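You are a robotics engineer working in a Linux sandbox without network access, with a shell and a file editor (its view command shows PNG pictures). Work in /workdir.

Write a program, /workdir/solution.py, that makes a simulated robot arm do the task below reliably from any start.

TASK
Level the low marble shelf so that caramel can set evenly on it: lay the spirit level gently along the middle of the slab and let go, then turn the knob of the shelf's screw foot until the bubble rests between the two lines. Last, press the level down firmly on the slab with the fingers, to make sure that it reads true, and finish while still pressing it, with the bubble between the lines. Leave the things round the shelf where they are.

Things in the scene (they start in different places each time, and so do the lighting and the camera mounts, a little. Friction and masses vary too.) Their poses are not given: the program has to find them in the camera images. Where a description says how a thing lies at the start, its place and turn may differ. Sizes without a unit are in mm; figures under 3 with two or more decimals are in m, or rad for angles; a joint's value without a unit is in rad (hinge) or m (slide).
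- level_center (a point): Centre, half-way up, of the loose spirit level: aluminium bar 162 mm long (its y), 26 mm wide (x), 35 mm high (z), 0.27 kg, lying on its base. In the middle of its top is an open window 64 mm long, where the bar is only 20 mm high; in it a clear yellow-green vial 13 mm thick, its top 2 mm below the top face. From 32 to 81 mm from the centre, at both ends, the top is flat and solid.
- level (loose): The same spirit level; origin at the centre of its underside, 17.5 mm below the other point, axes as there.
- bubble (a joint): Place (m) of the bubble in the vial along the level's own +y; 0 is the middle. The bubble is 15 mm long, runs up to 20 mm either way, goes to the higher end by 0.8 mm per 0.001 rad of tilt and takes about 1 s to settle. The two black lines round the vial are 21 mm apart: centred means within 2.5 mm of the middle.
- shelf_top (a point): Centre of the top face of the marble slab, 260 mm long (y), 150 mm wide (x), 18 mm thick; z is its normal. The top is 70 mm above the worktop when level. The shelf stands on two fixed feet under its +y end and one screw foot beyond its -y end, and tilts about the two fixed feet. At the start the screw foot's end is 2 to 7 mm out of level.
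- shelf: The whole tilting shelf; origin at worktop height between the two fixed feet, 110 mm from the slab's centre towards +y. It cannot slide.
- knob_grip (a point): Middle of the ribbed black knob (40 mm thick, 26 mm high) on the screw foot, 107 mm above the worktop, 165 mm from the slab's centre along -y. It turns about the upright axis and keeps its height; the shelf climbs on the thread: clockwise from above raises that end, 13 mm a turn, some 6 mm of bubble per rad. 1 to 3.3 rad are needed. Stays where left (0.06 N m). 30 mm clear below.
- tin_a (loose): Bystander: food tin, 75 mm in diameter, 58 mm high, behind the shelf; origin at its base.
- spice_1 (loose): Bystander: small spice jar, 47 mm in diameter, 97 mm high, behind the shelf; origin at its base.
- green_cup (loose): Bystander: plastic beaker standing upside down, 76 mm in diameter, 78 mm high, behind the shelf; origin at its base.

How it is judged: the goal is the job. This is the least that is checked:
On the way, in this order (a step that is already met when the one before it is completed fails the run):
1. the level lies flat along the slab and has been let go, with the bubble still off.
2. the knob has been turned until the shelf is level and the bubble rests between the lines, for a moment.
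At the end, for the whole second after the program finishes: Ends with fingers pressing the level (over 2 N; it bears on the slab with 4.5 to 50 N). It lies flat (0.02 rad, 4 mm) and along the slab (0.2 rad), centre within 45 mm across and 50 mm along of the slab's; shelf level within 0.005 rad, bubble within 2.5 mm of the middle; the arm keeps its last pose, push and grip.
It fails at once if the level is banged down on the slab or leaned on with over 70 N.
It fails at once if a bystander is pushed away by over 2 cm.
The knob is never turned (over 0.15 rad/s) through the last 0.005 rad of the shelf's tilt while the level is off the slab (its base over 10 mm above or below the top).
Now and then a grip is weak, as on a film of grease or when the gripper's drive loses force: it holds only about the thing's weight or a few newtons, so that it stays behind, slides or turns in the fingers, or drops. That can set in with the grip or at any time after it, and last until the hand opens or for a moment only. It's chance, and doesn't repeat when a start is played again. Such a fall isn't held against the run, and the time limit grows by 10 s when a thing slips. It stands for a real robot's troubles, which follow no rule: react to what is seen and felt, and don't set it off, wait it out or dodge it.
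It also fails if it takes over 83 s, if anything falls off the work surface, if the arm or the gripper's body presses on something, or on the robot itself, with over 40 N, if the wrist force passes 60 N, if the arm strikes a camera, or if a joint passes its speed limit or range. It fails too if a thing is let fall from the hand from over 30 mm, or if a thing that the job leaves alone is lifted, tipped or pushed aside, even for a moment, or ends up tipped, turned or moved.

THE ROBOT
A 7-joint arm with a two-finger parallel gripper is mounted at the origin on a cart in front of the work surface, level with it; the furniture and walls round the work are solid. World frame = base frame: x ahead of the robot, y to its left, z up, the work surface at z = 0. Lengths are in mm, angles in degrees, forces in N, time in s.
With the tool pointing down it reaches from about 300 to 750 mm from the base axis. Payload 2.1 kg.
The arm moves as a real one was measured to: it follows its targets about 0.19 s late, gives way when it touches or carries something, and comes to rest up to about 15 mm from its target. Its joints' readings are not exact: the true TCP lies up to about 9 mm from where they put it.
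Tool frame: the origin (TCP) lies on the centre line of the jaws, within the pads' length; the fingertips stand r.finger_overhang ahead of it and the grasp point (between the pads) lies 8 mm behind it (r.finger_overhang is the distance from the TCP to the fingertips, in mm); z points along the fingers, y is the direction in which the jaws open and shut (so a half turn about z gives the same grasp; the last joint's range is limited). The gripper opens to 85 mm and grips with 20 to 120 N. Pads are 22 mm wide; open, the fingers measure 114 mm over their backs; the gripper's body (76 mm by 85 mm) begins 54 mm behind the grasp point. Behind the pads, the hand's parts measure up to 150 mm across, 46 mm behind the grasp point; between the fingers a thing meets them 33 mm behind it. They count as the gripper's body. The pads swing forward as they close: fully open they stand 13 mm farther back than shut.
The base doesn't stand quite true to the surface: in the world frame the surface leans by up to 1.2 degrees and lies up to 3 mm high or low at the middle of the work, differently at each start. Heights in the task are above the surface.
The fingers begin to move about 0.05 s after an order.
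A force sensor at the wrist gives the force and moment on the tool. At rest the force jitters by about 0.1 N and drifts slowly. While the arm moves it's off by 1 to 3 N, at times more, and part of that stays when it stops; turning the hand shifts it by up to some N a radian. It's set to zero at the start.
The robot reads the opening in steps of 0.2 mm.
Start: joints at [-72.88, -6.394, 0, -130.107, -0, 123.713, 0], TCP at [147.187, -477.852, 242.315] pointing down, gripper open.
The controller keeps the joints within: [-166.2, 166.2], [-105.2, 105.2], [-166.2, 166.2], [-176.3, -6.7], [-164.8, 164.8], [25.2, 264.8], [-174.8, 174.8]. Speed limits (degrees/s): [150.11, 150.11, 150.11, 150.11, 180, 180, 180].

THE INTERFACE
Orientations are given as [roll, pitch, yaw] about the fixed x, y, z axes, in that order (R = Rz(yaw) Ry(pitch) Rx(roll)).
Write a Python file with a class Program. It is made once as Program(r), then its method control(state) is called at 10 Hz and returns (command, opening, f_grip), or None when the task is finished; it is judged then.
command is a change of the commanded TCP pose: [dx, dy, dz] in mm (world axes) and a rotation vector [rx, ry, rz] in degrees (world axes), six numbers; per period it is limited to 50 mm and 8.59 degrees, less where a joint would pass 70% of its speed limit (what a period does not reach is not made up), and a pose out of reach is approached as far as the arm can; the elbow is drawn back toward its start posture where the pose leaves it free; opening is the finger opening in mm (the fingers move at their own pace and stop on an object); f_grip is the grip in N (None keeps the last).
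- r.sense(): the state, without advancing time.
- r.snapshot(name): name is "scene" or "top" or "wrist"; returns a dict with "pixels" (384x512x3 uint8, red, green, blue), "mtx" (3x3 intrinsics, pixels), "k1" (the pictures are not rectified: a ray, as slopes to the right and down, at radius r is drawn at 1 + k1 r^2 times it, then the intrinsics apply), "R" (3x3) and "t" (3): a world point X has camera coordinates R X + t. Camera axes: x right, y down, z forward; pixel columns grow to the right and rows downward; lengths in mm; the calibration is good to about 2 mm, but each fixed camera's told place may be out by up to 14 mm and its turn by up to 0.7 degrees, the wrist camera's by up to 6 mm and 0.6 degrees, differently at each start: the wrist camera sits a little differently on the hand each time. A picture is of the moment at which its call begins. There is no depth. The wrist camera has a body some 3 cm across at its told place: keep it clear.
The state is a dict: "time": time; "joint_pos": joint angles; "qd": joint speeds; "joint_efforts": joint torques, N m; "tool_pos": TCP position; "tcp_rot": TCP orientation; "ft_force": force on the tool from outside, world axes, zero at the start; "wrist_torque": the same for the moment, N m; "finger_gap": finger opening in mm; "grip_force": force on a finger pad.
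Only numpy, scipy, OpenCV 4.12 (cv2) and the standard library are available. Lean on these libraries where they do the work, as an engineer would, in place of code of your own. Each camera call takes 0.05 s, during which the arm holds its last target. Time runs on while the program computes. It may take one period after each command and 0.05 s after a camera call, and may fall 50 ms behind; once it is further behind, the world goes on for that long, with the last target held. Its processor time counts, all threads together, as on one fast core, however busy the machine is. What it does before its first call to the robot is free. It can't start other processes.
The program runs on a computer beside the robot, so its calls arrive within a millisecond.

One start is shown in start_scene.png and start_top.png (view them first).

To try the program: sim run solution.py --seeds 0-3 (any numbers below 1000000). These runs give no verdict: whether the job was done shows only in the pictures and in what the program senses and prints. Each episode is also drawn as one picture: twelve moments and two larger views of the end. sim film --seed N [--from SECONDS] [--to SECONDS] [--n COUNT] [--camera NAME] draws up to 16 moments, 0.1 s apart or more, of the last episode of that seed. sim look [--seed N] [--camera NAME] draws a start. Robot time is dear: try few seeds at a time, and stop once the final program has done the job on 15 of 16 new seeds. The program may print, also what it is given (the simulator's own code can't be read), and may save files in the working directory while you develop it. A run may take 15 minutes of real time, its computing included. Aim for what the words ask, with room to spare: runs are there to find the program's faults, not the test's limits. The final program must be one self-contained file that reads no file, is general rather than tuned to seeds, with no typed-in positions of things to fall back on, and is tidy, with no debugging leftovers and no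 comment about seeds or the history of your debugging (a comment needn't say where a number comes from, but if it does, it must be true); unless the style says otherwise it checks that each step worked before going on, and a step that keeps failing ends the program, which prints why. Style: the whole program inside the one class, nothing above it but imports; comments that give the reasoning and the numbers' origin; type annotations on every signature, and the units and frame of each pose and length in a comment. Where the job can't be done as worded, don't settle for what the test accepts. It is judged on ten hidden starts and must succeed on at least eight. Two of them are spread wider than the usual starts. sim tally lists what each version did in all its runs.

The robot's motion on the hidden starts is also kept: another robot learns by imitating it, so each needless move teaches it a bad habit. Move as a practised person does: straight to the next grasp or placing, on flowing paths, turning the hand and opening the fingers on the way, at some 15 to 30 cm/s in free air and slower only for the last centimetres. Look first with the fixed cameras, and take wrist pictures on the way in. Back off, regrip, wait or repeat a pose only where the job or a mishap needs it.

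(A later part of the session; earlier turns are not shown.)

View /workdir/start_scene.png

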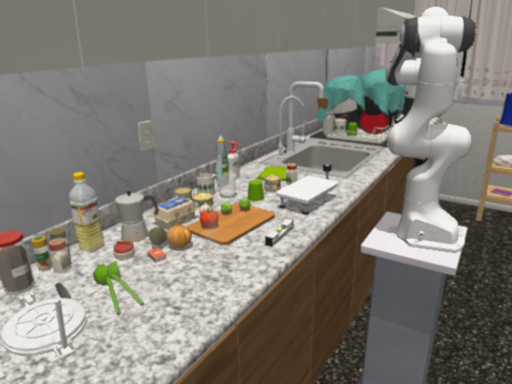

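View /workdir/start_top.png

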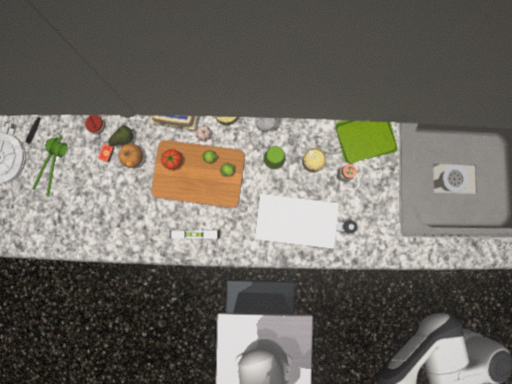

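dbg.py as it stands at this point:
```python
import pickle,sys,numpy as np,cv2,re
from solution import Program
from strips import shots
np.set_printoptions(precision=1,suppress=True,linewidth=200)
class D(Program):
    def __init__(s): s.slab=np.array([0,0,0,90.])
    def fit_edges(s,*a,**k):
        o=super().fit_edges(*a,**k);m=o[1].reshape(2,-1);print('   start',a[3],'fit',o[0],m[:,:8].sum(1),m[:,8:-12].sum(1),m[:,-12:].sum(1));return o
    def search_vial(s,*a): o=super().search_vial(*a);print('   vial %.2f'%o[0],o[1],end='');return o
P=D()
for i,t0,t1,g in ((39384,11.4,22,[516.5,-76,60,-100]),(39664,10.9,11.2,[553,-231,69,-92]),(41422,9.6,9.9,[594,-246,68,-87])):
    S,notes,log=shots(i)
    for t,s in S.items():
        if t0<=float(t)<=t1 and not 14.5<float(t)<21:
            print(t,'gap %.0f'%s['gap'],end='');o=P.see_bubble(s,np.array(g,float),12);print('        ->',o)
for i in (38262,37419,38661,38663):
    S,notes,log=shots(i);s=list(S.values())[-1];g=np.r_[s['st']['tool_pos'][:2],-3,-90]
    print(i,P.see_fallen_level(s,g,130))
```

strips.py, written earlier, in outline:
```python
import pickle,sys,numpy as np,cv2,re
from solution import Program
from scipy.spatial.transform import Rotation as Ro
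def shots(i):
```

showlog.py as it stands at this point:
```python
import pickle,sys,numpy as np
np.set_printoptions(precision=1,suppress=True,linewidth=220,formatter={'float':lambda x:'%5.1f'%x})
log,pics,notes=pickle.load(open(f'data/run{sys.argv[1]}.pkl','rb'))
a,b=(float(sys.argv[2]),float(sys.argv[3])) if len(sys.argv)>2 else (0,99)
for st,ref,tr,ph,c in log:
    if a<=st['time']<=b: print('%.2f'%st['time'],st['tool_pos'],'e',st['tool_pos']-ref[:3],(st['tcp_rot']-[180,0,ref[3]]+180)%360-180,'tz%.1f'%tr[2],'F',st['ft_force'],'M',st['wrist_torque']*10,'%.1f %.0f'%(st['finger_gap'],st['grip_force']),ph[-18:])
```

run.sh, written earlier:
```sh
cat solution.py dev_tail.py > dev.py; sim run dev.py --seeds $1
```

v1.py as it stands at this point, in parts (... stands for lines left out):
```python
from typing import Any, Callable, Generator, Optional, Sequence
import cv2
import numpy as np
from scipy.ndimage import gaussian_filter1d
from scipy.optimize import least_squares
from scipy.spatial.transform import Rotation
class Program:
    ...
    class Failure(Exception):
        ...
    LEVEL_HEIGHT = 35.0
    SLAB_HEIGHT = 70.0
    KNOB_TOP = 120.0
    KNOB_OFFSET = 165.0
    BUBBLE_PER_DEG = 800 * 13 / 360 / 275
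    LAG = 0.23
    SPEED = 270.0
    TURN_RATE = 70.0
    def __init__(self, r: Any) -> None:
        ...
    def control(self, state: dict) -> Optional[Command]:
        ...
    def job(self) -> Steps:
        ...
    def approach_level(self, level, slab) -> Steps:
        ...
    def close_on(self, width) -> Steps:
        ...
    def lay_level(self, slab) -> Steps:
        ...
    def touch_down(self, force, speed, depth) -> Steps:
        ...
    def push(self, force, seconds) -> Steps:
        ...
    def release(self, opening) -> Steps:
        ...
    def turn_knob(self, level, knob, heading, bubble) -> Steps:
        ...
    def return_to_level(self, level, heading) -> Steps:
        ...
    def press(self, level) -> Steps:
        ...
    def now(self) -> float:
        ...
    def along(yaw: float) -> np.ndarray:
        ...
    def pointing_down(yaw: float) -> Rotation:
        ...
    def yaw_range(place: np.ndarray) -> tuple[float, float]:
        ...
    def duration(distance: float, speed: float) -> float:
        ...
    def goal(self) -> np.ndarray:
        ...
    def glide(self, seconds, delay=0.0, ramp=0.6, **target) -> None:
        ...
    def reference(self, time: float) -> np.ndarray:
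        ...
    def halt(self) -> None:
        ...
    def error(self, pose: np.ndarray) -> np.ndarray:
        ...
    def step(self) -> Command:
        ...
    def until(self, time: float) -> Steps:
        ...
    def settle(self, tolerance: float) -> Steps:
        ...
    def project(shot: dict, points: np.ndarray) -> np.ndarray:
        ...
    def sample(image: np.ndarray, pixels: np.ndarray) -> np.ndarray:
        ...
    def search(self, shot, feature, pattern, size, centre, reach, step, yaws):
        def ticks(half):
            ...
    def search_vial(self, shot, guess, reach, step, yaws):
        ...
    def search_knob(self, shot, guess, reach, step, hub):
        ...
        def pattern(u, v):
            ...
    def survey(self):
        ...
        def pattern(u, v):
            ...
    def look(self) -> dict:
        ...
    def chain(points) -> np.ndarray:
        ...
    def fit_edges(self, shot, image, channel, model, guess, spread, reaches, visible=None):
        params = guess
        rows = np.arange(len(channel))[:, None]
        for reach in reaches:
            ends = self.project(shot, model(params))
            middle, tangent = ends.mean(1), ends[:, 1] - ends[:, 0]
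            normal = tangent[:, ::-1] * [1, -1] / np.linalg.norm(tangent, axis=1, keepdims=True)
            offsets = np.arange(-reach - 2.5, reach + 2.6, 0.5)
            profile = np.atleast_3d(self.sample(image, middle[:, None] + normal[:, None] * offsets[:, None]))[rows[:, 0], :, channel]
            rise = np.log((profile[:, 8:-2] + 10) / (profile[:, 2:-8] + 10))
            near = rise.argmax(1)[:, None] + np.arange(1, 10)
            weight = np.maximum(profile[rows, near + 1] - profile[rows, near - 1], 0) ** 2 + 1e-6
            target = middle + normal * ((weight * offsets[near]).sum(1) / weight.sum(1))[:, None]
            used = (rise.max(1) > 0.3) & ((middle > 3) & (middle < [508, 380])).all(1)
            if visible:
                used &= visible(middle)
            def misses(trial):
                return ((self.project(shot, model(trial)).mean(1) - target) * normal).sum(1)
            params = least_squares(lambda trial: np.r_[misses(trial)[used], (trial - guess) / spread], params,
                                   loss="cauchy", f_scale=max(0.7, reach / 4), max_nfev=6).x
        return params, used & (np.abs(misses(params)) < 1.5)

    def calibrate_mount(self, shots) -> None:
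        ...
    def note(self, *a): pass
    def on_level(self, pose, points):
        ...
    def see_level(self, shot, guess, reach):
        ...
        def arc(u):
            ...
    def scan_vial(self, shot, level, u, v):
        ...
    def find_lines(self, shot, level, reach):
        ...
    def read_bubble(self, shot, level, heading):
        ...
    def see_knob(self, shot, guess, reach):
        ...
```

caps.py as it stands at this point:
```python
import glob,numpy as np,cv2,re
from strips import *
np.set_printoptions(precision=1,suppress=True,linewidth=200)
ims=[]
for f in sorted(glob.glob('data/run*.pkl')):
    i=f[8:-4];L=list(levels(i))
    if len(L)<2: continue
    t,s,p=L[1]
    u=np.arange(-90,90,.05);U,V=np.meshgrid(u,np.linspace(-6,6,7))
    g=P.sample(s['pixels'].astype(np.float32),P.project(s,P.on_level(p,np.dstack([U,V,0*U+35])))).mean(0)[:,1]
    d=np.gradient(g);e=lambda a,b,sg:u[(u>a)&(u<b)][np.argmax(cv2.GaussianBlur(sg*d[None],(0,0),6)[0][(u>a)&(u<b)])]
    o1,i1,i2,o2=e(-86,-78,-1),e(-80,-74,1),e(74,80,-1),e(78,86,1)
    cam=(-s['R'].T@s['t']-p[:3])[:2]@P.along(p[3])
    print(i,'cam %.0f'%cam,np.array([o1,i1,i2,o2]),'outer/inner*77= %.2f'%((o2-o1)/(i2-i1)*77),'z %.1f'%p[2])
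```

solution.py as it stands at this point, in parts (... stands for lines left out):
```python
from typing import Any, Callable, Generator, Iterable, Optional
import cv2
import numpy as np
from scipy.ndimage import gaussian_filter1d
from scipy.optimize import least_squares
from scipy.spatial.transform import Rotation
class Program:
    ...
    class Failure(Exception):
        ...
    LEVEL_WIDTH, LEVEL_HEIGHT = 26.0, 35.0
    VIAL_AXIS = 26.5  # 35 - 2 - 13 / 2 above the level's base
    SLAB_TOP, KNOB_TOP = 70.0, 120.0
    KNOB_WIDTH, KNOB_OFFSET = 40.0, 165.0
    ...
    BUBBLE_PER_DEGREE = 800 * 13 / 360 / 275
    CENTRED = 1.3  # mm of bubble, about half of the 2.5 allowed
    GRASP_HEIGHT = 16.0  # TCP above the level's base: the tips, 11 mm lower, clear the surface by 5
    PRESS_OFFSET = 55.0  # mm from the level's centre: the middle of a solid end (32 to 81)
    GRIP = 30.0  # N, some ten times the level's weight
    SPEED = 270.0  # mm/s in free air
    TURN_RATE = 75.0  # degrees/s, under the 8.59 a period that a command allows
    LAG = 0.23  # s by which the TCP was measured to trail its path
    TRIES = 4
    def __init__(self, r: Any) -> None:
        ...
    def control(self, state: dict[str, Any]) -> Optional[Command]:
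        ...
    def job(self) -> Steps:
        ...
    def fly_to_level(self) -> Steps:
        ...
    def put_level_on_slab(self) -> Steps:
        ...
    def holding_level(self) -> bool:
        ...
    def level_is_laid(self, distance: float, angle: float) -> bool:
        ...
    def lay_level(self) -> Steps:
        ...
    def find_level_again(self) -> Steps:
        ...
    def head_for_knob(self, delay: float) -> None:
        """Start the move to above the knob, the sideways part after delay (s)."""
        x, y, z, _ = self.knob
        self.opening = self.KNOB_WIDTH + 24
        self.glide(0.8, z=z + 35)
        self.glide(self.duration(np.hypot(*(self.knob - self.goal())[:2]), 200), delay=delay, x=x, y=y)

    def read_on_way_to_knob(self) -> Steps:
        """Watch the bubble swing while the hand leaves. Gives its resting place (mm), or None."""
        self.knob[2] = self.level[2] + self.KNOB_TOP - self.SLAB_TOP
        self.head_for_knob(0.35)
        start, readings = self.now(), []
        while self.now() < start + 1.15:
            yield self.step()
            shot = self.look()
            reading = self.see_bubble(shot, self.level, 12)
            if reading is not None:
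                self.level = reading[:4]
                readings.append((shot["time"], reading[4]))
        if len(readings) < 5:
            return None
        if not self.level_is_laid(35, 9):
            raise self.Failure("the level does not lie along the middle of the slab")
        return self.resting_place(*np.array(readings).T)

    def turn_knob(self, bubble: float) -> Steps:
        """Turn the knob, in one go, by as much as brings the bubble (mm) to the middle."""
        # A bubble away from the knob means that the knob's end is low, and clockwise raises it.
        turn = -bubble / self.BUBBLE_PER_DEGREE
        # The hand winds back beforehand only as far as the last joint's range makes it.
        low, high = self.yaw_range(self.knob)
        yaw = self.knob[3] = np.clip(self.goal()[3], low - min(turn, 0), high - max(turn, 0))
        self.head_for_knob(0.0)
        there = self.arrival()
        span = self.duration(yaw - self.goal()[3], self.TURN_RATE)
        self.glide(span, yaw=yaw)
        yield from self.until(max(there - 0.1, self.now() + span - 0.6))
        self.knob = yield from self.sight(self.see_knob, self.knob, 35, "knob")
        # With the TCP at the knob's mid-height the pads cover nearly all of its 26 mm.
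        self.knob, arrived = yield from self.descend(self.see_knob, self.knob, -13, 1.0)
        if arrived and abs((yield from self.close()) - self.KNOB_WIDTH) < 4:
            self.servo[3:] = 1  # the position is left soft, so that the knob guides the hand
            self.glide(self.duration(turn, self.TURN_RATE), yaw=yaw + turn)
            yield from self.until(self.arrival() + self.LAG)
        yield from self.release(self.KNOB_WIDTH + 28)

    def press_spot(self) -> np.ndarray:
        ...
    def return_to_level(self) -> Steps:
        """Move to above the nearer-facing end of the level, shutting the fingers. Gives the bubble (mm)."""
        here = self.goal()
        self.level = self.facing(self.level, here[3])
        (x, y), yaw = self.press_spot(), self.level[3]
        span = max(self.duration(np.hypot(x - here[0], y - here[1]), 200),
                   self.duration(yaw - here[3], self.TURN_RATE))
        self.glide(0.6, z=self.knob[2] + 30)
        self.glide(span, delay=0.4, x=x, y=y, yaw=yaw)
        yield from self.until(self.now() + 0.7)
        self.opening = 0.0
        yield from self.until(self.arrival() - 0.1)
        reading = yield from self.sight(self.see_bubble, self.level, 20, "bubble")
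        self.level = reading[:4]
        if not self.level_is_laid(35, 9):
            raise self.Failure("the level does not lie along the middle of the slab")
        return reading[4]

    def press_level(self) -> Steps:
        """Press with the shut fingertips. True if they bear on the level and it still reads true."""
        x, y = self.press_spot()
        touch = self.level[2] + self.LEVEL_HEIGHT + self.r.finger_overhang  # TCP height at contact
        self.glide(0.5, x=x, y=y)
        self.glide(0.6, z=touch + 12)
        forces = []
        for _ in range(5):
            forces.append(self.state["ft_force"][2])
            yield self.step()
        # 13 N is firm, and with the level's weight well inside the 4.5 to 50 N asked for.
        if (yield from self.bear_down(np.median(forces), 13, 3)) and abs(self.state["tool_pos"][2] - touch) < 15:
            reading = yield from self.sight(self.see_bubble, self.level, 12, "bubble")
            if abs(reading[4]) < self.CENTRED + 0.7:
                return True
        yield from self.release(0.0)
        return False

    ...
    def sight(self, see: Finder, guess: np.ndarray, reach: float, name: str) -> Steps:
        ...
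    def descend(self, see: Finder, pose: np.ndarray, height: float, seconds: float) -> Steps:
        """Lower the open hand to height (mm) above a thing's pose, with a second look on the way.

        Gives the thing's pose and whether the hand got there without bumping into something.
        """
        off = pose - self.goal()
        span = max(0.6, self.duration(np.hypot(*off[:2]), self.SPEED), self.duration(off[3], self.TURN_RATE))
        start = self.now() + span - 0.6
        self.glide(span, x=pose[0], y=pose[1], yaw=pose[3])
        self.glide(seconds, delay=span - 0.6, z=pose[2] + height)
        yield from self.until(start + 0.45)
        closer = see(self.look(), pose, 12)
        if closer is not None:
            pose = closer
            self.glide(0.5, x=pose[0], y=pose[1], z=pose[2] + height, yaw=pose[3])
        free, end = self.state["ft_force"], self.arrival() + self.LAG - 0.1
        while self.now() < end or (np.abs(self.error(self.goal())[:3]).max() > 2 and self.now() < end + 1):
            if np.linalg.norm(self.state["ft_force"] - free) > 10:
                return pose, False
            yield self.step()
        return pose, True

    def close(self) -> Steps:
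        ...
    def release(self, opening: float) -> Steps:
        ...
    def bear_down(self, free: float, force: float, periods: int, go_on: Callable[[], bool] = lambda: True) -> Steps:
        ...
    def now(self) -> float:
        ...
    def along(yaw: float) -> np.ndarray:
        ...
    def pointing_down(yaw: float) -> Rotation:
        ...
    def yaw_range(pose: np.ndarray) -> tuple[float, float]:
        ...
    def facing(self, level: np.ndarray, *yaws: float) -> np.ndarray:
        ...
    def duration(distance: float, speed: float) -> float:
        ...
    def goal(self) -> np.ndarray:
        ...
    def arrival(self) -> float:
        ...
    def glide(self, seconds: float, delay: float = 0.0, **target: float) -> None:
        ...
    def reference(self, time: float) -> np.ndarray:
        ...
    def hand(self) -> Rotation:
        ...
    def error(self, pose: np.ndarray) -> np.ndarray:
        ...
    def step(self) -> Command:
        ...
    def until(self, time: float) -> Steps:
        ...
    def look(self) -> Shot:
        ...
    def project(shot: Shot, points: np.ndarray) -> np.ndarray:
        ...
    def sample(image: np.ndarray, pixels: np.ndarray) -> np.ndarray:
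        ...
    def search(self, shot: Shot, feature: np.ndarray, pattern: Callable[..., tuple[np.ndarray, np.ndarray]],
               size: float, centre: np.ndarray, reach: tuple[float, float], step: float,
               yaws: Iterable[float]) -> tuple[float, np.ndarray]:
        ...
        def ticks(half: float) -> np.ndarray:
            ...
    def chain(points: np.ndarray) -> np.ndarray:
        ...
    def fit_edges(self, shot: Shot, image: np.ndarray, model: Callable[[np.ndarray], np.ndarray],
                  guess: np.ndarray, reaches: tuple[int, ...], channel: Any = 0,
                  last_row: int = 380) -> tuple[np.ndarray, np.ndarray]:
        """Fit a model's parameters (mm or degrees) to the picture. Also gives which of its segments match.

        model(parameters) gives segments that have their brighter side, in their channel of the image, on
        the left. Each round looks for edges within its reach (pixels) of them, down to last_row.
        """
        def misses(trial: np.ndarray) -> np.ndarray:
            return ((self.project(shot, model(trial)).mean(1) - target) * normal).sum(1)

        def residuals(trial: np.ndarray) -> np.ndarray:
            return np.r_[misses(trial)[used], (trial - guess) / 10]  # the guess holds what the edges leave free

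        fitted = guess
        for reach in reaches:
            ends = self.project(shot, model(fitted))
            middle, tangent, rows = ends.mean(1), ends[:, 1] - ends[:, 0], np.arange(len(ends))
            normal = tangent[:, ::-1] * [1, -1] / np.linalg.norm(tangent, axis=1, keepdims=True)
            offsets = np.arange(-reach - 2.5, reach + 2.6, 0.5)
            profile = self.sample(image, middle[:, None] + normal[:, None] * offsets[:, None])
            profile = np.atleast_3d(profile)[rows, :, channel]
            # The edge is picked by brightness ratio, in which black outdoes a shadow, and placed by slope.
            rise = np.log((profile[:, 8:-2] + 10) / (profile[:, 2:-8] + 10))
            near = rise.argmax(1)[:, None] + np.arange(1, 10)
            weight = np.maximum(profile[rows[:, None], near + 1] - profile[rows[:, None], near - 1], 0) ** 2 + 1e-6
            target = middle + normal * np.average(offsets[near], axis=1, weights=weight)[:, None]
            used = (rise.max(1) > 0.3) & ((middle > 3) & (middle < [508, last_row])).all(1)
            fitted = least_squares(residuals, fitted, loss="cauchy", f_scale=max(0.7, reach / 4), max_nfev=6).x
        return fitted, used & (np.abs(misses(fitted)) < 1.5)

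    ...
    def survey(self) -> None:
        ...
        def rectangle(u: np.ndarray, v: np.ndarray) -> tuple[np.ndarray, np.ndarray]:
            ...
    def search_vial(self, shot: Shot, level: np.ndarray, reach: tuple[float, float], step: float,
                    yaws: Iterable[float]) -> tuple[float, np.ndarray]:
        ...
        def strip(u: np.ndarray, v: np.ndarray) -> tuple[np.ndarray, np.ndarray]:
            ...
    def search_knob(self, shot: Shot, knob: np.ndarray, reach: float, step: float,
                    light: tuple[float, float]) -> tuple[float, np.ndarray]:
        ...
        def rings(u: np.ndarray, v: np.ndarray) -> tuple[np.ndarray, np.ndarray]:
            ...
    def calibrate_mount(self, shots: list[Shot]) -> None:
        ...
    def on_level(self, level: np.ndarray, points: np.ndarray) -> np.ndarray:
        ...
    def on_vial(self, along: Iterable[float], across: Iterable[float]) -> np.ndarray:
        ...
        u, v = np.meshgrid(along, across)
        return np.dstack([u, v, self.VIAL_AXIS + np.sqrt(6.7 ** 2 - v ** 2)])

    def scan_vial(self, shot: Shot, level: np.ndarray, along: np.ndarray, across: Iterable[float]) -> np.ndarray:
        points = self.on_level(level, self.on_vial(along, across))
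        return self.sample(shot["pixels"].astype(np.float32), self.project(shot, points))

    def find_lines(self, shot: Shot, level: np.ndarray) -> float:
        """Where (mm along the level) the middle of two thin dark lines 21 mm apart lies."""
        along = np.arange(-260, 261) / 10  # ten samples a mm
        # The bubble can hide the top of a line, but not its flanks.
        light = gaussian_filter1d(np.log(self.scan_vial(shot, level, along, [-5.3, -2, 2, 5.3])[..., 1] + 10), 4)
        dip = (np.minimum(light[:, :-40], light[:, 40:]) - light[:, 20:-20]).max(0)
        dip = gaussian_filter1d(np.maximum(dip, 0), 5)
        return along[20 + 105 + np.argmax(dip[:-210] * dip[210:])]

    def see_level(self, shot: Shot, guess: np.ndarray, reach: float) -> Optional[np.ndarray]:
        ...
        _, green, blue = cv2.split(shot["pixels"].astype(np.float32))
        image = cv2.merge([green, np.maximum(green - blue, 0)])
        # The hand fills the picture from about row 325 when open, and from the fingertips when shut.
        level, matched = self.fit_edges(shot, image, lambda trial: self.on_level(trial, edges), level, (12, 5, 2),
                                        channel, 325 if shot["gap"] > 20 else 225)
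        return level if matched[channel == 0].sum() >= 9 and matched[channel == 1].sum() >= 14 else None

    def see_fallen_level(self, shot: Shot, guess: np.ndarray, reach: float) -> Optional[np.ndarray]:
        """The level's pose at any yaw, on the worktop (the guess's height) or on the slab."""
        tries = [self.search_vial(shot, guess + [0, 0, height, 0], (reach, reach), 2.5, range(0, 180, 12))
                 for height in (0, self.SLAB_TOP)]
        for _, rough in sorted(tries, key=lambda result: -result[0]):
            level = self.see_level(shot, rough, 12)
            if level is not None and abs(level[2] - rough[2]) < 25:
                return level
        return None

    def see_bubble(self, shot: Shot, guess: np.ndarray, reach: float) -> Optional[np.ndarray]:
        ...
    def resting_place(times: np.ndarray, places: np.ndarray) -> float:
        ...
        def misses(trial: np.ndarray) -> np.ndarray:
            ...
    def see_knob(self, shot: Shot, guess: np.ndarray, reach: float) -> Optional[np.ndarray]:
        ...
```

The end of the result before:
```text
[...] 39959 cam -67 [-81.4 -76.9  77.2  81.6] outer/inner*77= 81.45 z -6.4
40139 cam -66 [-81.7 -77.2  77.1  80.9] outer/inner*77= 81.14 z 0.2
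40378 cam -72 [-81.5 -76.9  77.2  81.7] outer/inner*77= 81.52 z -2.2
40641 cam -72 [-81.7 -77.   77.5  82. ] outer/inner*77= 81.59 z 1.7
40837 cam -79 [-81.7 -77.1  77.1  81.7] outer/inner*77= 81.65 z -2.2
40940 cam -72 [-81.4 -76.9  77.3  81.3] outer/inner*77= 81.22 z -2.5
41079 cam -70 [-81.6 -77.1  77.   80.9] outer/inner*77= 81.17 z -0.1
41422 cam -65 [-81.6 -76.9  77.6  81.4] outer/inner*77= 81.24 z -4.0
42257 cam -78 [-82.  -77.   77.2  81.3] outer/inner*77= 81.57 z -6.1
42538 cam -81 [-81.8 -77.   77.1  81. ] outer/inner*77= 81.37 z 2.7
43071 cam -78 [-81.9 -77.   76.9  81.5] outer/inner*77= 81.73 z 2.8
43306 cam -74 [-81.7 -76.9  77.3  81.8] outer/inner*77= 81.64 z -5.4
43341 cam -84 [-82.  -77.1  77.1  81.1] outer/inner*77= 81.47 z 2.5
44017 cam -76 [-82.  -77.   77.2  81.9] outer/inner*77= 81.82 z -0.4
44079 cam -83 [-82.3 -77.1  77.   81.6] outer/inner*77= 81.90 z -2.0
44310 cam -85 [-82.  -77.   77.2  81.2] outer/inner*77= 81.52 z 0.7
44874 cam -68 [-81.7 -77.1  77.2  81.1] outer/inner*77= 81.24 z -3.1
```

```bash
cd /workdir; python3 - <<'E'
s=open('solution.py').read()
def rep(a,b):
    global s
    assert s.count(a)==1,a
    s=s.replace(a,b)
a=s.index("    def find_lines");b=s.index("    def see_fallen_level")
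s=s[:a]+'''    def find_lines(self, shot: Shot, level: np.ndarray, reach: float) -> float:
        """Where (mm along the level, within reach) the middle of two thin dark lines 21 mm apart lies."""
        along = np.arange(-round(10 * reach) - 135, round(10 * reach) + 136) / 10  # ten samples a mm
        # The bubble can hide the top of a line, but not its flanks.
        light = gaussian_filter1d(np.log(self.scan_vial(shot, level, along, [-5.3, -2, 2, 5.3])[..., 1] + 10), 4)
        dip = (np.minimum(light[:, :-60], light[:, 60:]) - light[:, 30:-30]).max(0)
        dip = gaussian_filter1d(np.maximum(dip, 0), 5) + 0.03  # so that one line alone still counts
        return along[135 + np.argmax(dip[:-210] * dip[210:])]

    def level_edges(self, fit: np.ndarray) -> np.ndarray:
        """World segments for [x, y, z, yaw] and two widths (mm) by which blur swells the lines and the vial.

        Each half has 8 where the black end cap begins (4 mm long in the pictures), 6 on the two edges of
        a line, and 12 on a flank of the vial.
        """
        cap = np.linspace([77, -10, self.LEVEL_HEIGHT], [77, 10, self.LEVEL_HEIGHT], 9)
        inner, outer = self.on_vial([10 - fit[4], 11 + fit[4]], [-3, -1, 1, 3]).transpose(1, 0, 2)
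        flank = np.linspace([24, 6.5 + fit[5], self.VIAL_AXIS], [-24, 6.5 + fit[5], self.VIAL_AXIS], 13)
        half = np.concatenate([self.chain(line) for line in (cap, inner, outer[::-1], flank)])
        return self.on_level(fit, np.concatenate([half, half * [-1, -1, 1]]))

    def see_level(self, shot: Shot, guess: np.ndarray, reach: float) -> Optional[np.ndarray]:
        """The level's pose, within reach (mm) of the guess. Its known length gives its height."""
        score, level = self.search_vial(shot, guess, (reach, reach), 1.5, guess[3] + np.arange(-9, 10, 3))
        if score < 0.3:
            return None
        axis = self.along(level[3])
        if reach <= self.NEAR:  # a bubble at one end shifts the lime strip, so lengthwise a near guess is better
            level[:2] += axis * (axis @ (guess - level)[:2])
        level[:2] += axis * self.find_lines(shot, level, min(reach, 12))
        _, green, blue = cv2.split(shot["pixels"].astype(np.float32))
        image = cv2.merge([green, np.maximum(green - blue, 0)])  # black marks show in one, the vial in the other
        channel = np.tile(np.repeat([0, 1], [14, 12]), 2)
        # The hand fills the picture from about row 325 when open, and from the fingertips when shut.
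        fit, matched = self.fit_edges(shot, image, self.level_edges, np.r_[level, 0, 0], (12, 5, 2),
                                      np.array([10, 10, 4, 10, 1, 1]), channel, 325 if shot["gap"] > 20 else 225)
        # At least one whole line, and some of both flanks: a level on its side shows only one.
        return fit[:4] if matched[channel == 0].sum() >= 6 and matched[channel == 1].sum() >= 15 else None

'''+s[b:]
rep("""reaches: tuple[int, ...], channel: Any = 0,
                  last_row: int = 380)""","""reaches: tuple[int, ...], spread: Any = 10, channel: Any = 0,
                  last_row: int = 380)""")
rep("(trial - guess) / 10]  # the guess holds what the edges leave free","(trial - guess) / spread]")
rep("of them, down to last_row.\n","of them, down to last_row.\n        What the edges leave free stays within about spread of the guess.\n")
rep("rise.max(1) > 0.3","rise.max(1) > 0.18")
rep("    TRIES = 4\n","    NEAR = 8.0  # mm within which a thing is found again once the wrist camera has seen it\n    TRIES = 4\n")
rep("see(self.look(), pose, 12)","see(self.look(), pose, self.NEAR)")
rep("self.see_bubble, self.level, 20,","self.see_bubble, self.level, self.NEAR,")
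rep("self.see_bubble, self.level, 12,","self.see_bubble, self.level, self.NEAR,")
rep("yield from self.until(self.arrival() - 0.1)\n        reading","yield from self.until(self.arrival())\n        reading")
rep("self.glide(0.8, z=z + 35)","self.glide(1.0, z=z + 35)")
a=s.index("        self.head_for_knob(0.35)");b=s.index("    def turn_knob")
s=s[:a]+'''        self.head_for_knob(0.7)  # the hand rises first, as sideways speed blurs the vial's lines
        start, times, readings = self.now(), [], []
        while self.now() < start + 1.15:
            yield self.step()
            shot = self.look()
            reading = self.see_bubble(shot, self.level, self.NEAR)
            if reading is not None:
                times.append(shot["time"])
                readings.append(reading)
        if len(readings) < 5:
            return None
        self.keep_level(np.median(readings, axis=0))
        return self.resting_place(np.array(times), np.array(readings)[:, 4])

    def keep_level(self, seen: np.ndarray) -> None:
        """Take on the pose seen on the slab, which must leave room to the 45 mm and 11 degrees allowed."""
        self.level = seen[:4]
        if not self.level_is_laid(35, 9):
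            raise self.Failure("the level does not lie along the middle of the slab")

'''+s[b:]
rep("""        self.level = reading[:4]
        if not self.level_is_laid(35, 9):
            raise self.Failure("the level does not lie along the middle of the slab")
        return reading[4]""","""        self.keep_level(reading)
        return reading[4]""")
open('solution.py','w').write(s)
E
sed -i 's/,12);print/,8);print/' dbg.py; python3 dbg.py | cut -c1-200 | paste - - | sed 's/  */ /g'
cat > reg.py <<'E'
import glob,numpy as np,cv2,time
from strips import *
np.set_printoptions(precision=1,suppress=True,linewidth=200)
P.slab=np.array([0,0,0,90.]);rng=np.random.default_rng(0)
res={0:[],5:[],8:[]};T=[]
for f in sorted(glob.glob('data/run*.pkl')):
    i=f[8:-4];L=[l for l in levels(i) if l[2][2]>40 and l[1]['gap']!=50.1]
    if len(L)<3: continue
    ref=np.median([l[2] for l in L],0)
    for t,s,p in L[::2]:
        t0=time.time();o0=P.see_bubble(s,p,8);T.append(time.time()-t0)
        for b in res:
            k=np.zeros((9,1),np.float32);k[:]=np.clip(max(b,1)/2+.5-abs(np.arange(9)-4),0,1)[:,None];k/=k.sum()
            g=np.r_[ref[:3],p[3]]+rng.uniform(-1,1,4)*[3,3,4,2]
            o=P.see_bubble(dict(s,pixels=cv2.filter2D(s['pixels'],-1,k)),g,8)
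            res[b].append(np.full(5,np.nan) if o is None or o0 is None else o-o0)
            if b==0 and (o is None or o0 is None or abs(o[4]-o0[4])>.6): print(i,t,o0,o)
for b,r in res.items():
    r=np.array(r);print(b,len(r),'miss',np.isnan(r[:,0]).sum(),'p90',np.nanpercentile(abs(r),90,axis=0),'max',np.nanmax(abs(r),0),'bad',(abs(r[:,4])>1).sum())
print(np.mean(T))
E
python3 reg.py
```

```text
11.43 gap 64 vial 0.82 [ 515. -83.5 60. -100. ] start [ 515.9 -78.3 60. -100. 0. 0. ] fit [ 517.9 -78.2 60.7 -100.1 0.3 0. ] [0 0] [0 0] [6 5]	 -> None
11.57 gap 64 vial 0.82 [ 515. -83.5 60. -100. ] start [ 515.7 -79.4 60. -100. 0. 0. ] fit [ 517. -77.7 64.1 -100.8 0.1 -0.2] [0 8] [6 6] [12 12]	 -> [ 517. -77.7 64.1 -100.8 16.9]
11.72 gap 64 vial 0.84 [516.5 -83.5 60. -97. ] start [517. -79.4 60. -97. 0. 0. ] fit [ 516.9 -77.8 64.6 -100.9 0.3 -0.2] [0 8] [6 6] [12 12]	 -> [ 516.9 -77.8 64.6 -100.9 19.6]
11.88 gap 64 vial 0.84 [516.5 -83.5 60. -97. ] start [517. -79.3 60. -97. 0. 0. ] fit [ 516.9 -78.3 64.5 -100.9 0.7 -0.2] [0 8] [6 6] [12 12]	 -> [ 516.9 -78.3 64.5 -100.9 19.4]
12.03 gap 64 vial 0.86 [ 515. -82. 60. -100.] start [ 515.6 -78.7 60. -100. 0. 0. ] fit [ 516.7 -78.5 64.3 -100.9 0.6 -0.2] [0 8] [6 6] [12 12]	 -> [ 516.7 -78.5 64.3 -100.9 18.6]
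12.18 gap 64 vial 0.89 [ 515. -82. 60. -100.] start [ 515.4 -79.5 60. -100. 0. 0. ] fit [ 516.5 -78.5 65. -100.9 1.1 -0.3] [8 8] [3 0] [12 12]	 -> [ 516.5 -78.5 65. -100.9 16.6]
12.32 gap 64 vial 0.88 [ 515. -82. 60. -100.] start [ 515.4 -79.9 60. -100. 0. 0. ] fit [ 516.2 -80.9 60. -100.9 0. -0.1] [8 0] [0 0] [12 12]	 -> [ 516.2 -80.9 60. -100.9 17.9]
12.47 gap 64 vial 0.84 [ 515. -80.5 60. -100. ] start [ 515.3 -79. 60. -100. 0. 0. ] fit [ 515.9 -80.3 60. -100.9 0. -0.2] [8 0] [0 0] [12 12]	 -> None
13.93 gap 0 vial 0.88 [ 515. -79. 60. -100.] start [ 515.4 -76.7 60. -100. 0. 0. ] fit [ 516.5 -76.8 61.6 -100.7 0.6 -0.2] [0 0] [6 3] [12 12]	 -> [ 516.5 -76.8 61.6 -100.7 15.2]
14.07 gap 0 vial 0.84 [ 515. -80.5 60. -100. ] start [ 515.5 -77.8 60. -100. 0. 0. ] fit [ 516.3 -78. 62.1 -100.8 -0. -0.2] [0 0] [6 6] [12 12]	 -> [ 516.3 -78. 62.1 -100.8 15.7]
21.62 gap 0 vial 0.85 [ 516.5 -80.5 60. -100. ] start [ 517.2 -76.4 60. -100. 0. 0. ] fit [ 516.4 -76.7 59.2 -100.5 0.2 -0.2] [0 0] [6 0] [12 12]	 -> [ 516.4 -76.7 59.2 -100.5 7.2]
21.77 gap 0 vial 0.85 [ 515. -79. 60. -100.] start [ 515.5 -76.4 60. -100. 0. 0. ] fit [ 516.4 -76.3 65.8 -100.6 0. -0.3] [0 0] [6 3] [12 12]	 -> [ 516.4 -76.3 65.8 -100.6 6.6]
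21.93 gap 0 vial 0.84 [ 515. -80.5 60. -100. ] start [ 515.7 -76.5 60. -100. 0. 0. ] fit [ 516.5 -76.4 65.3 -100.7 -0. -0.3] [0 0] [6 4] [12 12]	 -> [ 516.5 -76.4 65.3 -100.7 6.5]
10.94 gap 46 vial 0.75 [ 553. -235.5 69. -92. ] start [ 553.2 -230.5 69. -92. 0. 0. ] fit [ 555.3 -230.2 70. -92. -0.1 -0. ] [0 3] [1 0] [0 0]	 -> None
11.09 gap 64 vial 0.77 [ 553. -237. 69. -89.] start [ 552.9 -229.9 69. -89. 0. 0. ] fit [ 553.9 -229.9 72. -91.7 0.1 -0. ] [0 8] [6 0] [11 11]	 -> [ 553.9 -229.9 72. -91.7 11.7]
9.64 gap 64 vial 0.80 [ 595.5 -253.5 68. -84. ] start [ 594.8 -246.6 68. -84. 0. 0. ] fit [ 595.3 -245.8 71.8 -86.8 0.2 -0.1] [0 8] [6 0] [12 11]	 -> [ 595.3 -245.8 71.8 -86.8 8.3]
9.79 gap 64 vial 0.79 [ 595.5 -253.5 68. -87. ] start [ 595.2 -248. 68. -87. 0. 0. ] fit [ 595.6 -244.9 71.9 -86.8 0.1 -0.2] [0 0] [1 0] [11 12]	 -> None
 vial 0.82 [437.8 104.1 -3. 96. ] vial 0.69 [430.3 129.1 67. 96. ] vial 0.82 [437.8 104.1 -3. 96. ] start [437.5 107.1 -3. 96. 0. 0. ] fit [438.2 106.6 -2.3 95.5 0.3 -0.	38262 [438.2 106.6 -2.3 95.5]
 vial 0.85 [423.4 147.8 -3. 24. ] vial 0.65 [408.4 162.8 67. 24. ] vial 0.86 [423.4 147.8 -3. 24. ] start [423.9 148. -3. 24. 0. 0. ] fit [424.4 147.5 -2.2 21.8 0.3 -0.	37419 [424.4 147.5 -2.2 21.8]
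 vial 0.75 [446.2 132.2 -3. 72. ] vial 0.51 [433.7 144.7 67. 84. ] vial 0.84 [446.2 133.7 -3. 78. ] start [446.2 133.6 -3. 78. 0. 0. ] fit [448.5 130. -13.6 77.3 -0.2 -1.	38661 [448.5 130. -13.6 77.3]
 vial 0.59 [501. 255.3 -3. 48. ] vial 0.29 [481. 290.3 67. 60. ] vial 0.61 [502.5 256.8 -3. 51. ] start [503.3 257.8 -3. 51. 0. 0. ] fit [505.6 252.2 -13.1 49.3 0.4 -2.	38663 [505.6 252.2 -13.1 49.3]
39384 11.28 [ 516.7  -77.4   63.6 -100.8    6.5] [ 516.9  -76.9   63.5 -100.4    5.8]
39959 10.12 [ 510.5 -201.9   61.6  -88.2   11.4] [ 510.2 -202.4   64.1  -87.8   13.1]
0 90 miss 0 p90 [0.1 0.1 0.4 0.1 0.1] max [0.5 0.6 4.  0.4 1.7] bad 1
5 90 miss 3 p90 [0.2 0.3 1.2 0.1 0.4] max [0.8 3.5 7.2 0.6 2.5] bad 3
8 90 miss 12 p90 [0.3 1.  2.2 0.1 0.7] max [0.6 2.4 3.8 0.2 1.8] bad 2
0.18534101910061307
```

```bash
cd /workdir; python3 - <<'E'
s=open('solution.py').read()
def rep(a,b):
    global s
    assert s.count(a)==1,a
    s=s.replace(a,b)
a=s.index("    def level_edges");b=s.index("    def see_level")
s=s[:a]+'''    def level_edges(self, line_swell: float, vial_swell: float) -> np.ndarray:
        """Segments in the level's frame, with the lines and the vial swollen by blur (mm each side).

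        Each half has 8 where the black end cap begins (4 mm long in the pictures), 6 on the two edges of
        a line, and 12 on a flank of the vial.
        """
        cap = np.linspace([77, -10, self.LEVEL_HEIGHT], [77, 10, self.LEVEL_HEIGHT], 9)
        inner, outer = self.on_vial([10 - line_swell, 11 + line_swell], [-3, -1, 1, 3]).transpose(1, 0, 2)
        flank = np.linspace([24, 6.5 + vial_swell, self.VIAL_AXIS], [-24, 6.5 + vial_swell, self.VIAL_AXIS], 13)
        half = np.concatenate([self.chain(line) for line in (cap, inner, outer[::-1], flank)])
        return np.concatenate([half, half * [-1, -1, 1]])

'''+s[b:]
a=s.index("        # The hand fills the picture");b=s.index("    def see_fallen_level")
s=s[:a]+'''        sharp = self.level_edges(0, 0)
        swell = np.stack([self.level_edges(1, 0) - sharp, self.level_edges(0, 1) - sharp], axis=-1)
        # The hand fills the picture from about row 325 when open, and from the fingertips when shut.
        fit, matched = self.fit_edges(
            shot, image, lambda trial: self.on_level(trial, sharp + swell @ trial[4:]), np.r_[level, 0, 0],
            (7, 4, 2) if reach <= self.NEAR else (12, 5, 2), np.array([10, 10, 4, 10, 0.5, 0.5]), channel,
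            325 if shot["gap"] > 20 else 225)
        # At least one whole line, and the vial's full width: a level on its side hides part of it.
        whole = matched[channel == 0].sum() >= 6 and matched[channel == 1].sum() >= 15 and abs(fit[5]) < 0.8
        return fit[:4] if whole else None

'''+s[b:]
rep("f_scale=max(0.7, reach / 4), max_nfev=6).x","f_scale=max(0.7, reach / 4),\n                                   x_scale=\"jac\", ftol=1e-3, max_nfev=15).x")
open('solution.py','w').write(s)
E
export OMP_NUM_THREADS=1 OPENBLAS_NUM_THREADS=1; python3 dbg.py | grep -E "^ *->|^[0-9]{5} |None" | cut -c1-100 | sed 's/  */ /g' | paste -sd';'; sed -i '1a cv2.setNumThreads(1)' reg.py; python3 reg.py; python3 -m cProfile -s cumtime reg.py | grep -E "solution|least_sq|matchT" | head
```

```text
 -> [ 516.8 -77.4 63.7 -100.8 12.3]; -> [ 516.9 -77.7 64.1 -100.8 16.9]; -> [ 516.9 -77.8 64.6 -100.9 19.6]; -> [ 516.9 -78.3 64.6 -100.9 19.4]; -> [ 516.7 -78.5 64.4 -100.9 18.6]; -> [ 516.5 -78.4 64.9 -100.8 16.6]; -> [ 516.2 -81. 59.9 -100.9 17.9]; -> None; -> [ 516.5 -76.8 61.5 -100.7 15.2]; -> [ 516.3 -78. 62. -100.9 15.7]; -> [ 516.3 -76.5 60.3 -100.3 7.2]; -> [ 516.4 -76.3 65.6 -100.6 6.6]; -> [ 516.5 -76.5 65.1 -100.7 6.6]; -> [ 554. -229.9 72. -91.6 11.5]; -> [ 553.9 -229.9 72. -91.6 11.7]; -> [ 595.3 -245.7 71.8 -86.7 8.3]; -> [ 595.3 -245.9 71.8 -86.7 9.1];38262 [438.2 106.6 -2.3 95.5];37419 [424.4 147.5 -2.2 21.8];38661 None; vial 0.27 [482.5 293.3 67. 63. ]38663 None
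39664 11.39 [ 554.  -230.4   71.9  -91.6   11.6] [ 554.5 -232.8   68.3  -91.5   12.2]
39959 10.12 [ 510.5 -201.9   61.6  -88.2   11.4] [ 509.6 -198.5   66.7  -88.1   10.5]
41422 9.49 [ 595.3 -245.7   71.7  -86.6    7.8] [ 594.3 -242.3   76.5  -86.5    7.1]
42257 10.00 [498.7 -77.8  66.5 -83.8  13.7] [497.3 -74.3  71.3 -83.8  12.6]
0 90 miss 0 p90 [0.  0.  0.3 0.  0.1] max [1.4 3.5 5.  0.1 1.1] bad 1
5 90 miss 0 p90 [0.1 0.3 1.  0.1 0.3] max [0.6 3.4 4.5 0.1 1.2] bad 1
8 90 miss 6 p90 [0.3 1.  2.  0.1 0.6] max [0.6 1.1 3.6 0.1 1.4] bad 2
0.14982176621754964
      360    0.084    0.000   63.070    0.175 solution.py:648(see_bubble)
      360    0.373    0.001   62.065    0.172 solution.py:615(see_level)
      360    2.292    0.006   30.596    0.085 solution.py:540(search_vial)
      360    0.457    0.001   28.216    0.078 solution.py:480(fit_edges)
      360    0.707    0.002   27.062    0.075 solution.py:450(search)
     1080    0.166    0.000   26.730    0.025 least_squares.py:266(least_squares)
     2520   24.493    0.010   24.493    0.010 {matchTemplate}
    35716    0.131    0.000   14.674    0.000 least_squares.py:262(__call__)
    35716    0.542    0.000   14.543    0.000 solution.py:492(residuals)
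    36076    0.502    0.000   12.048    0.000 solution.py:489(misses)
```

```bash
cd /workdir; python3 - <<'E'
s=open('solution.py').read()
def rep(a,b):
    global s
    assert s.count(a)==1,a
    s=s.replace(a,b)
rep("""        score, level = self.search_vial(shot, guess, (reach, reach), 1.5, guess[3] + np.arange(-9, 10, 3))
""","""        near = reach <= self.NEAR
        yaws = guess[3] + np.array([0] if near else [-8, -4, 0, 4, 8])
        score, level = self.search_vial(shot, guess, (reach, reach), 1.5, yaws)
""")
rep("if reach <= self.NEAR:  #","if near:  #")
rep("(7, 4, 2) if reach <= self.NEAR else","(8, 4, 2) if near else")
open('solution.py','w').write(s)
E
OMP_NUM_THREADS=1 python3 reg.py; wc -l solution.py; bash run.sh 19,100-106 | grep -v drawn
```

```text
41422 9.49 [ 595.4 -245.7   71.7  -86.6    7.8] [ 594.3 -242.3   76.5  -86.5    7.1]
0 90 miss 0 p90 [0.  0.  0.1 0.  0.1] max [1.  3.3 4.7 0.1 0.8] bad 0
5 90 miss 0 p90 [0.1 0.3 0.9 0.1 0.3] max [0.2 3.4 3.5 0.1 1.2] bad 1
8 90 miss 6 p90 [0.3 1.  2.  0.1 0.6] max [0.9 1.1 6.  0.1 2.4] bad 3
0.08406229813893636
695 solution.py
seed 19: ran (28.77 s, 0.17 s of it while the program computed)
  peaks (forces smoothed over 0.04 s; joint_speed as a share of its limit): {'wrist_N': 13.03, 'joint_speed': 0.42}
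  printed:
    12.47 rest 11.89 [ 7.  12.7 17.2 19.6 19.4 18.6 17.5 16.1 14.6]
    19.32 bubble 3.50
    25.07 bubble -0.20
    27.43 bubble -0.10
    id 39384 F [-2.4  0.6 12.2] tcp [ 507.6 -130.3  112.3] q7max 162  [ 516.4  -75.8   65.9 -100.4]  [ 517.6  -75.7   66.  -100. ]
seed 100: ran (22.02 s, 0.17 s of it while the program computed)
  peaks (forces smoothed over 0.04 s; joint_speed as a share of its limit): {'wrist_N': 13.26, 'joint_speed': 0.42}
  printed:
    10.87 rest 12.54 [13.4 12.9 12.5 12.2 12.1 12.1 12.1 12.2 12.1]
    18.12 bubble 0.10
    20.67 bubble 0.25
    id 40892 F [-2.6  1.2 12.7] tcp [ 442.6 -183.9  116. ] q7max 162  [ 440.4 -128.8   68.2  -87.9]  [ 441.3 -128.3   69.1  -87.1]
seed 101: ran (22.59 s, 0.19 s of it while the program computed)
  peaks (forces smoothed over 0.04 s; joint_speed as a share of its limit): {'wrist_N': 15.09, 'joint_speed': 0.42}
  printed:
    12.04 rest 9.05 [ 5.5  7.4  8.8  9.8 10.4 10.8 10.7 10.6]
    18.69 bubble -0.10
    21.24 bubble -0.10
    id 37338 F [-2.5  0.9 12.9] tcp [ 450.4 -169.2  112.6] q7max 139  [ 447.7 -114.4   64.7  -87.8]  [ 448.8 -113.9   65.2  -86.5]
seed 102: ran (22.87 s, 0.17 s of it while the program computed)
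  peaks (forces smoothed over 0.04 s; joint_speed as a share of its limit): {'wrist_N': 13.98, 'joint_speed': 0.4}
  printed:
    12.43 rest 8.62 [ 7.6  9.7 11.1 11.8 11.9 11.5 10.8 10.1]
    18.88 bubble 0.25
    21.52 bubble 0.20
    id 43245 F [-1.8  2.4 13. ] tcp [ 537.7 -280.8  109. ] q7max 136  [ 542.5 -226.2   61.6  -94.4]  [ 543.1 -226.    62.3  -93.6]
seed 103: ran (24.67 s, 0.17 s of it while the program computed)
  peaks (forces smoothed over 0.04 s; joint_speed as a share of its limit): {'wrist_N': 14.21, 'joint_speed': 0.41}
  printed:
    13.22 rest 15.12 [15.2 15.3 15.2 15.4 15.2 15.3 15.2 15.1]
    20.77 bubble -0.00
    23.32 bubble 0.10
    id 39517 F [-2.4  2.1 12.7] tcp [ 556.6 -281.7  111.6] q7max 159  [ 565.5 -227.4   63.8  -97.9]  [ 566.  -226.8   64.2  -97.3]
seed 104: ran (25.16 s, 0.26 s of it while the program computed)
  peaks (forces smoothed over 0.04 s; joint_speed as a share of its limit): {'wrist_N': 14.67, 'joint_speed': 0.42}
  printed:
    7.17 FALLEN [436.1 213.9  -1.6 100.8]
    14.51 rest 10.87 [ 8.9 10.2 11.1 11.8 12.2 12.2 12.1 11.8]
    21.36 bubble 0.20
    23.81 bubble -0.00
    id 41039 F [-1.8  0.4 12.3] tcp [ 517.1 -126.4  112.8] q7max 162  [522.4 -71.9  65.6 -96.8]  [523.5 -71.3  66.6 -95.8]
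seed 105: ran (21.82 s, 0.22 s of it while the program computed)
  peaks (forces smoothed over 0.04 s; joint_speed as a share of its limit): {'wrist_N': 14.21, 'joint_speed': 0.42}
  printed:
    10.77 rest 11.78 [12.7 11.9 11.3 11.1 11.  11.  11.  11.2]
    18.02 bubble -0.05
    20.47 bubble 0.05
    id 42779 F [-1.8  1.4 12.6] tcp [ 477.1 -216.7  118.9] q7max 160  [ 471.4 -162.5   71.6  -84.6]  [ 472.6 -162.1   72.4  -83.5]
seed 106: ran (21.26 s, 0.16 s of it while the program computed)
  peaks (forces smoothed over 0.04 s; joint_speed as a share of its limit): {'wrist_N': 16.84, 'joint_speed': 0.42}
  printed:
    11.21 rest 8.68 [9.4 8.8 8.3 8.  7.9 8.  7.9 8.2]
    17.66 bubble 0.15
    19.91 bubble 0.05
    id 37178 F [-2.8  0.7 12.8] tcp [ 435.5 -132.7  111. ] q7max 145  [436.7 -77.1  64.5 -92.5]  [438.1 -76.8  65.2 -91.6]
8 run
```

```bash
cd /workdir; cat > swing.py <<'E'
import glob,pickle,numpy as np,re
from scipy.optimize import least_squares
from solution import Program
np.set_printoptions(precision=1,suppress=True,linewidth=200)
def fit(times,places,r0,wall=20):
    dt=.01;clock=np.arange(times[0],times[-1]+dt,dt)
    def m(tr):
        rest,x,v=tr.tolist();sw=[]
        for _ in clock:
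            sw.append(x);v+=(6.82*(rest-x)-2.24*v)*dt;x+=v*dt
            if abs(x)>wall:x,v=wall*np.sign(x),0.
        return np.interp(times,clock,sw)-places
    o=least_squares(m,[r0,places[0],(places[1]-places[0])/(times[1]-times[0])],loss='soft_l1',f_scale=.3,max_nfev=30);return o.x[0],o.cost,o.fun
for f in sorted(glob.glob('data/run*.pkl')):
    log,_,notes=pickle.load(open(f,'rb'));k=[i for i,n in enumerate(notes) if ' rest ' in n]
    if not k: continue
    B=lambda N:np.array([[float(n.split()[0]),float(n.split()[2])] for n in N if ' bubble ' in n and 'None' not in n])
    b=B(notes[:k[0]]);truth=float(notes[k[0]].split()[2])+B(notes[k[0]:])[0,1]
    print(f[8:-4],'truth %.1f'%truth,b[:,1],np.array([fit(*b[:n].T,min(18,b[n-1,1]))[0]-truth for n in (6,7,8,9) if n<=len(b)]))
    if f[8:-4] in('39384','44874'):
        print(b[:,0]-b[0,0])
        for w in (20,19.7):
          for r0 in (10,14,18): print('   ',w,r0,*fit(*b.T,r0,w))
E
python3 swing.py; python3 showlog.py 39384 9.6 12.6 | cut -c1-170
```

```text
37178 truth 8.8 [9.4 8.8 8.3 8.  7.9 8.  8.  8.2] [-0.  -0.2 -0.1]
37338 truth 9.0 [ 5.5  7.4  8.8  9.8 10.4 10.8 10.7 10.6] [-0.1 -0.   0.1]
39384 truth 15.4 [ 7.  12.7 17.2 19.6 19.4 18.6 17.6 16.1 14.7] [-1.8 -0.8 -3.9 -3.6]
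[0.  0.2 0.3 0.4 0.6 0.8 0.9 1.  1.2]
    20 10 13.401619681997639 0.6008763746076267 [ 0.3  0.1 -0.6 -0.5  0.5  0.5  0.4  0.4  0.4]
    20 14 11.756601278446547 0.3796547568419116 [ 0.1  0.2 -0.5 -0.6  0.2  0.4  0.2 -0.  -0.4]
    20 18 14.641242024253541 0.9720793012512323 [ 0.5  0.  -0.7 -0.5  0.4  0.5  0.5  0.8  1.1]
    19.7 10 14.499048633092023 0.22078341665728873 [-0.1  0.2 -0.1  0.1 -0.2 -0.4 -0.4 -0.1  0.3]
    19.7 14 11.756601268394231 0.379654756841913 [ 0.1  0.2 -0.5 -0.6  0.2  0.4  0.2 -0.  -0.4]
    19.7 18 14.443167973290512 0.1965215341081493 [ 0.   0.2 -0.2  0.1 -0.2 -0.3 -0.4 -0.   0.4]
39517 truth 15.1 [15.2 15.3 15.2 15.3 15.2 15.3 15.2 15.1] [0.1 0.1 0. ]
39664 truth 10.9 [11.7 11.6 11.6 11.3 11.2 11.5 10.8] [0.7 0. ]
39959 truth 11.2 [ 7.5  9.7 11.4 12.6 13.3 13.7 13.4 13.1] [0.2 0.2 0.2]
40139 truth 17.7 [12.1 13.4 15.2 16.4 17.6 18.4 18.6 19.4] [-0.2 -0.4 -0.1]
40892 truth 12.6 [13.4 12.8 12.5 12.2 12.1 12.1 12.2 12.2 12.1] [ 0.   0.1  0.  -0.1]
41039 truth 11.1 [ 8.9 10.2 11.1 11.8 12.2 12.2 12.1 11.8] [-0.1 -0.2 -0.2]
41422 truth 9.7 [ 7.8  9.1  9.6 10.  10.8 10.8 10.2] [0.6 0.2]
42779 truth 11.7 [12.7 11.9 11.3 11.1 11.  11.  11.  11.2] [0.2 0.1 0. ]
43245 truth 8.9 [ 7.6  9.7 11.1 11.8 11.9 11.5 10.8 10.1] [-0.2 -0.3 -0.3]
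43306 truth 9.3 [7.2 6.5 6.1 6.9 7.3 8.1 8.6 9.1] [0.4 0.1 0.1]
44874 truth 9.2 [19.7 18.3 16.1 13.6 11.2  9.4  8.1  6.5] [ 0.7  0.2 -0.9]
[0.  0.2 0.3 0.5 0.6 0.8 0.9 1.1]
    20 10 9.849793352602793 0.37818482568517425 [ 0.4 -0.1 -0.3 -0.3 -0.1 -0.1  0.1  1. ]
    20 14 8.448556001357165 1.126592727690583 [ 0.4  1.   1.2  1.2  1.   0.4 -0.1  0.2]
    20 18 8.104596524697893 1.0203232630663104 [ 0.4  0.9  1.1  1.   0.8  0.1 -0.5 -0.2]
    19.7 10 9.968466453074047 0.5183861126486723 [ 0.1 -0.4 -0.6 -0.4 -0.1 -0.1  0.2  1.2]
    19.7 14 7.963447611397023 0.7550460635270796 [ 0.1  0.6  0.8  0.8  0.6 -0.1 -0.6 -0.4]
    19.7 18 8.117999869574977 0.7343048577910649 [ 0.1  0.7  0.9  0.9  0.7  0.  -0.5 -0.2]
9.68 [514.0 -76.4  95.7] e [ -0.4   1.6   7.3] [ -0.1  -0.0  -0.0] tz3.9 F [  0.3   0.5  -2.2] M [ -0.4  -0.5  -0.0] 25.3 30 ay_level/bear_down
9.78 [514.0 -77.4  93.6] e [ -0.4   0.6   7.8] [ -0.1  -0.0  -0.1] tz3.9 F [ -0.1  -0.3  -1.8] M [ -0.3  -0.4   0.1] 25.3 30 ay_level/bear_down
9.88 [514.0 -77.6  91.2] e [ -0.4   0.4   7.8] [ -0.1  -0.0  -0.2] tz3.9 F [ -0.0   0.1  -1.9] M [ -0.4  -0.4  -0.0] 25.3 30 ay_level/bear_down
9.97 [514.2 -77.4  88.5] e [ -0.2   0.6   7.7] [ -0.1   0.0  -0.1] tz3.9 F [ -0.1  -0.1  -2.7] M [ -0.3  -0.5  -0.0] 25.3 30 ay_level/bear_down
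10.07 [514.4 -76.9  85.9] e [  0.0   1.1   7.6] [ -0.1   0.0  -0.1] tz3.9 F [  0.2   0.1  -2.4] M [ -0.3  -0.5  -0.0] 25.3 30 ay_level/bear_down
10.18 [514.7 -76.7  83.5] e [  0.4   1.3   7.1] [ -0.1   0.0  -0.1] tz3.9 F [ -1.1  -0.4   0.9] M [  1.6   0.9   0.5] 25.3 31 ay_level/bear_down
10.28 [515.5 -76.8  83.2] e [  1.1   1.2   8.4] [  0.1   0.1  -0.1] tz3.9 F [ -1.1  -0.3   1.8] M [  3.1   0.9   0.7] 25.3 31 ay_level/bear_down
10.38 [516.0 -76.9  83.2] e [  1.6   1.1  10.3] [  0.2   0.2  -0.1] tz3.9 F [ -0.9  -0.2   1.2] M [  2.8   0.9   0.7] 25.3 31 ay_level/bear_down
10.47 [516.1 -76.9  82.8] e [  1.7   1.1  11.4] [  0.2   0.3  -0.2] tz3.9 F [ -1.2  -0.1   2.2] M [  3.3   1.5   0.9] 25.3 31 ay_level/bear_down
10.57 [516.1 -77.0  82.5] e [  1.7   1.0  12.2] [  0.2   0.3  -0.2] tz3.9 F [ -1.3  -0.1   3.2] M [  3.9   1.9   1.0] 25.3 31 ay_level/bear_down
10.68 [516.2 -77.0  82.3] e [  1.8   1.0  12.9] [  0.2   0.4  -0.2] tz3.9 F [ -1.5  -0.2   3.7] M [  4.1   2.1   1.0] 25.3 31 ay_level/bear_down
10.78 [516.2 -77.0  81.9] e [  1.9   1.0  13.5] [  0.2   0.4  -0.3] tz3.9 F [ -1.2  -0.3   3.8] M [  3.5   1.7   1.0] 25.3 31 ay_level/bear_down
10.88 [516.2 -77.1  81.2] e [  1.9   0.9  13.8] [  0.3   0.5  -0.3] tz3.9 F [ -0.7  -0.4   3.5] M [  3.0   0.2   0.5] 25.3 31 ay_level/bear_down
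10.97 [516.4 -77.1  80.9] e [  2.0   0.9  13.5] [  0.3   0.5  -0.3] tz3.9 F [ -2.0  -0.4   6.1] M [  3.2   3.0   0.9] 25.3 31 ay_level/bear_down
11.07 [516.5 -77.1  80.8] e [  0.0   0.0   0.0] [  0.3   0.6  -0.3] tz3.9 F [ -1.9  -0.5   7.6] M [  2.9   3.2   0.8] 25.3 32 /lay_level/release
11.18 [516.0 -77.1  80.2] e [ -0.5   0.0  -0.7] [  0.3   0.5  -0.2] tz4.3 F [ -0.3  -0.3   0.4] M [ -0.3  -0.2  -0.1] 31.3 0 ead_on_way_to_knob
11.28 [515.3 -77.0  78.9] e [ -1.2   0.1  -1.9] [  0.1   0.3   0.1] tz4.9 F [  0.1  -0.2   0.3] M [ -0.4  -0.2   0.0] 46.0 0 ead_on_way_to_knob
11.43 [515.8 -76.0  79.2] e [ -0.7   1.1  -1.6] [  0.2  -0.1   0.3] tz4.9 F [  0.1   0.0  -0.2] M [ -0.1  -0.2  -0.0] 64.0 0 ead_on_way_to_knob
11.57 [517.8 -75.7  81.1] e [  1.3   1.4  -1.8] [  0.4  -0.1   0.3] tz4.9 F [  0.1   0.3  -0.3] M [ -0.1  -0.1   0.0] 64.0 0 ead_on_way_to_knob
11.72 [520.2 -76.7  89.3] e [  3.7   0.4  -3.7] [  0.7  -0.1   0.2] tz5.3 F [ -0.3   0.1  -0.4] M [ -0.3  -0.3   0.1] 64.0 0 ead_on_way_to_knob
11.88 [521.5 -77.1 106.4] e [  5.0  -0.0  -4.8] [  0.7   0.0   0.2] tz6.0 F [ -0.2  -0.9  -0.7] M [ -0.3  -0.4   0.0] 64.0 0 ead_on_way_to_knob
12.03 [522.0 -76.8 127.8] e [  5.6   0.3  -3.4] [  0.8   0.2   0.2] tz6.3 F [ -0.0  -0.2  -1.1] M [ -0.2  -0.3  -0.0] 64.0 0 ead_on_way_to_knob
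12.18 [520.8 -77.2 144.1] e [  4.4   0.1  -0.7] [  0.9   0.3   0.2] tz5.7 F [  0.2  -0.1  -0.2] M [  0.1  -0.2   0.0] 64.0 0 ead_on_way_to_knob
12.32 [518.3 -82.5 150.7] e [  2.7  -0.9   1.1] [  0.8   0.2  -0.2] tz5.5 F [ -0.5   0.5  -0.2] M [  0.3  -0.1   0.0] 64.0 0 ead_on_way_to_knob
12.47 [515.5 -96.3 151.0] e [  2.6  -0.3   1.2] [  0.7   0.0  -0.7] tz5.5 F [  0.3   0.5   0.2] M [  0.3  -0.3   0.0] 64.0 0 turn_knob/until
```

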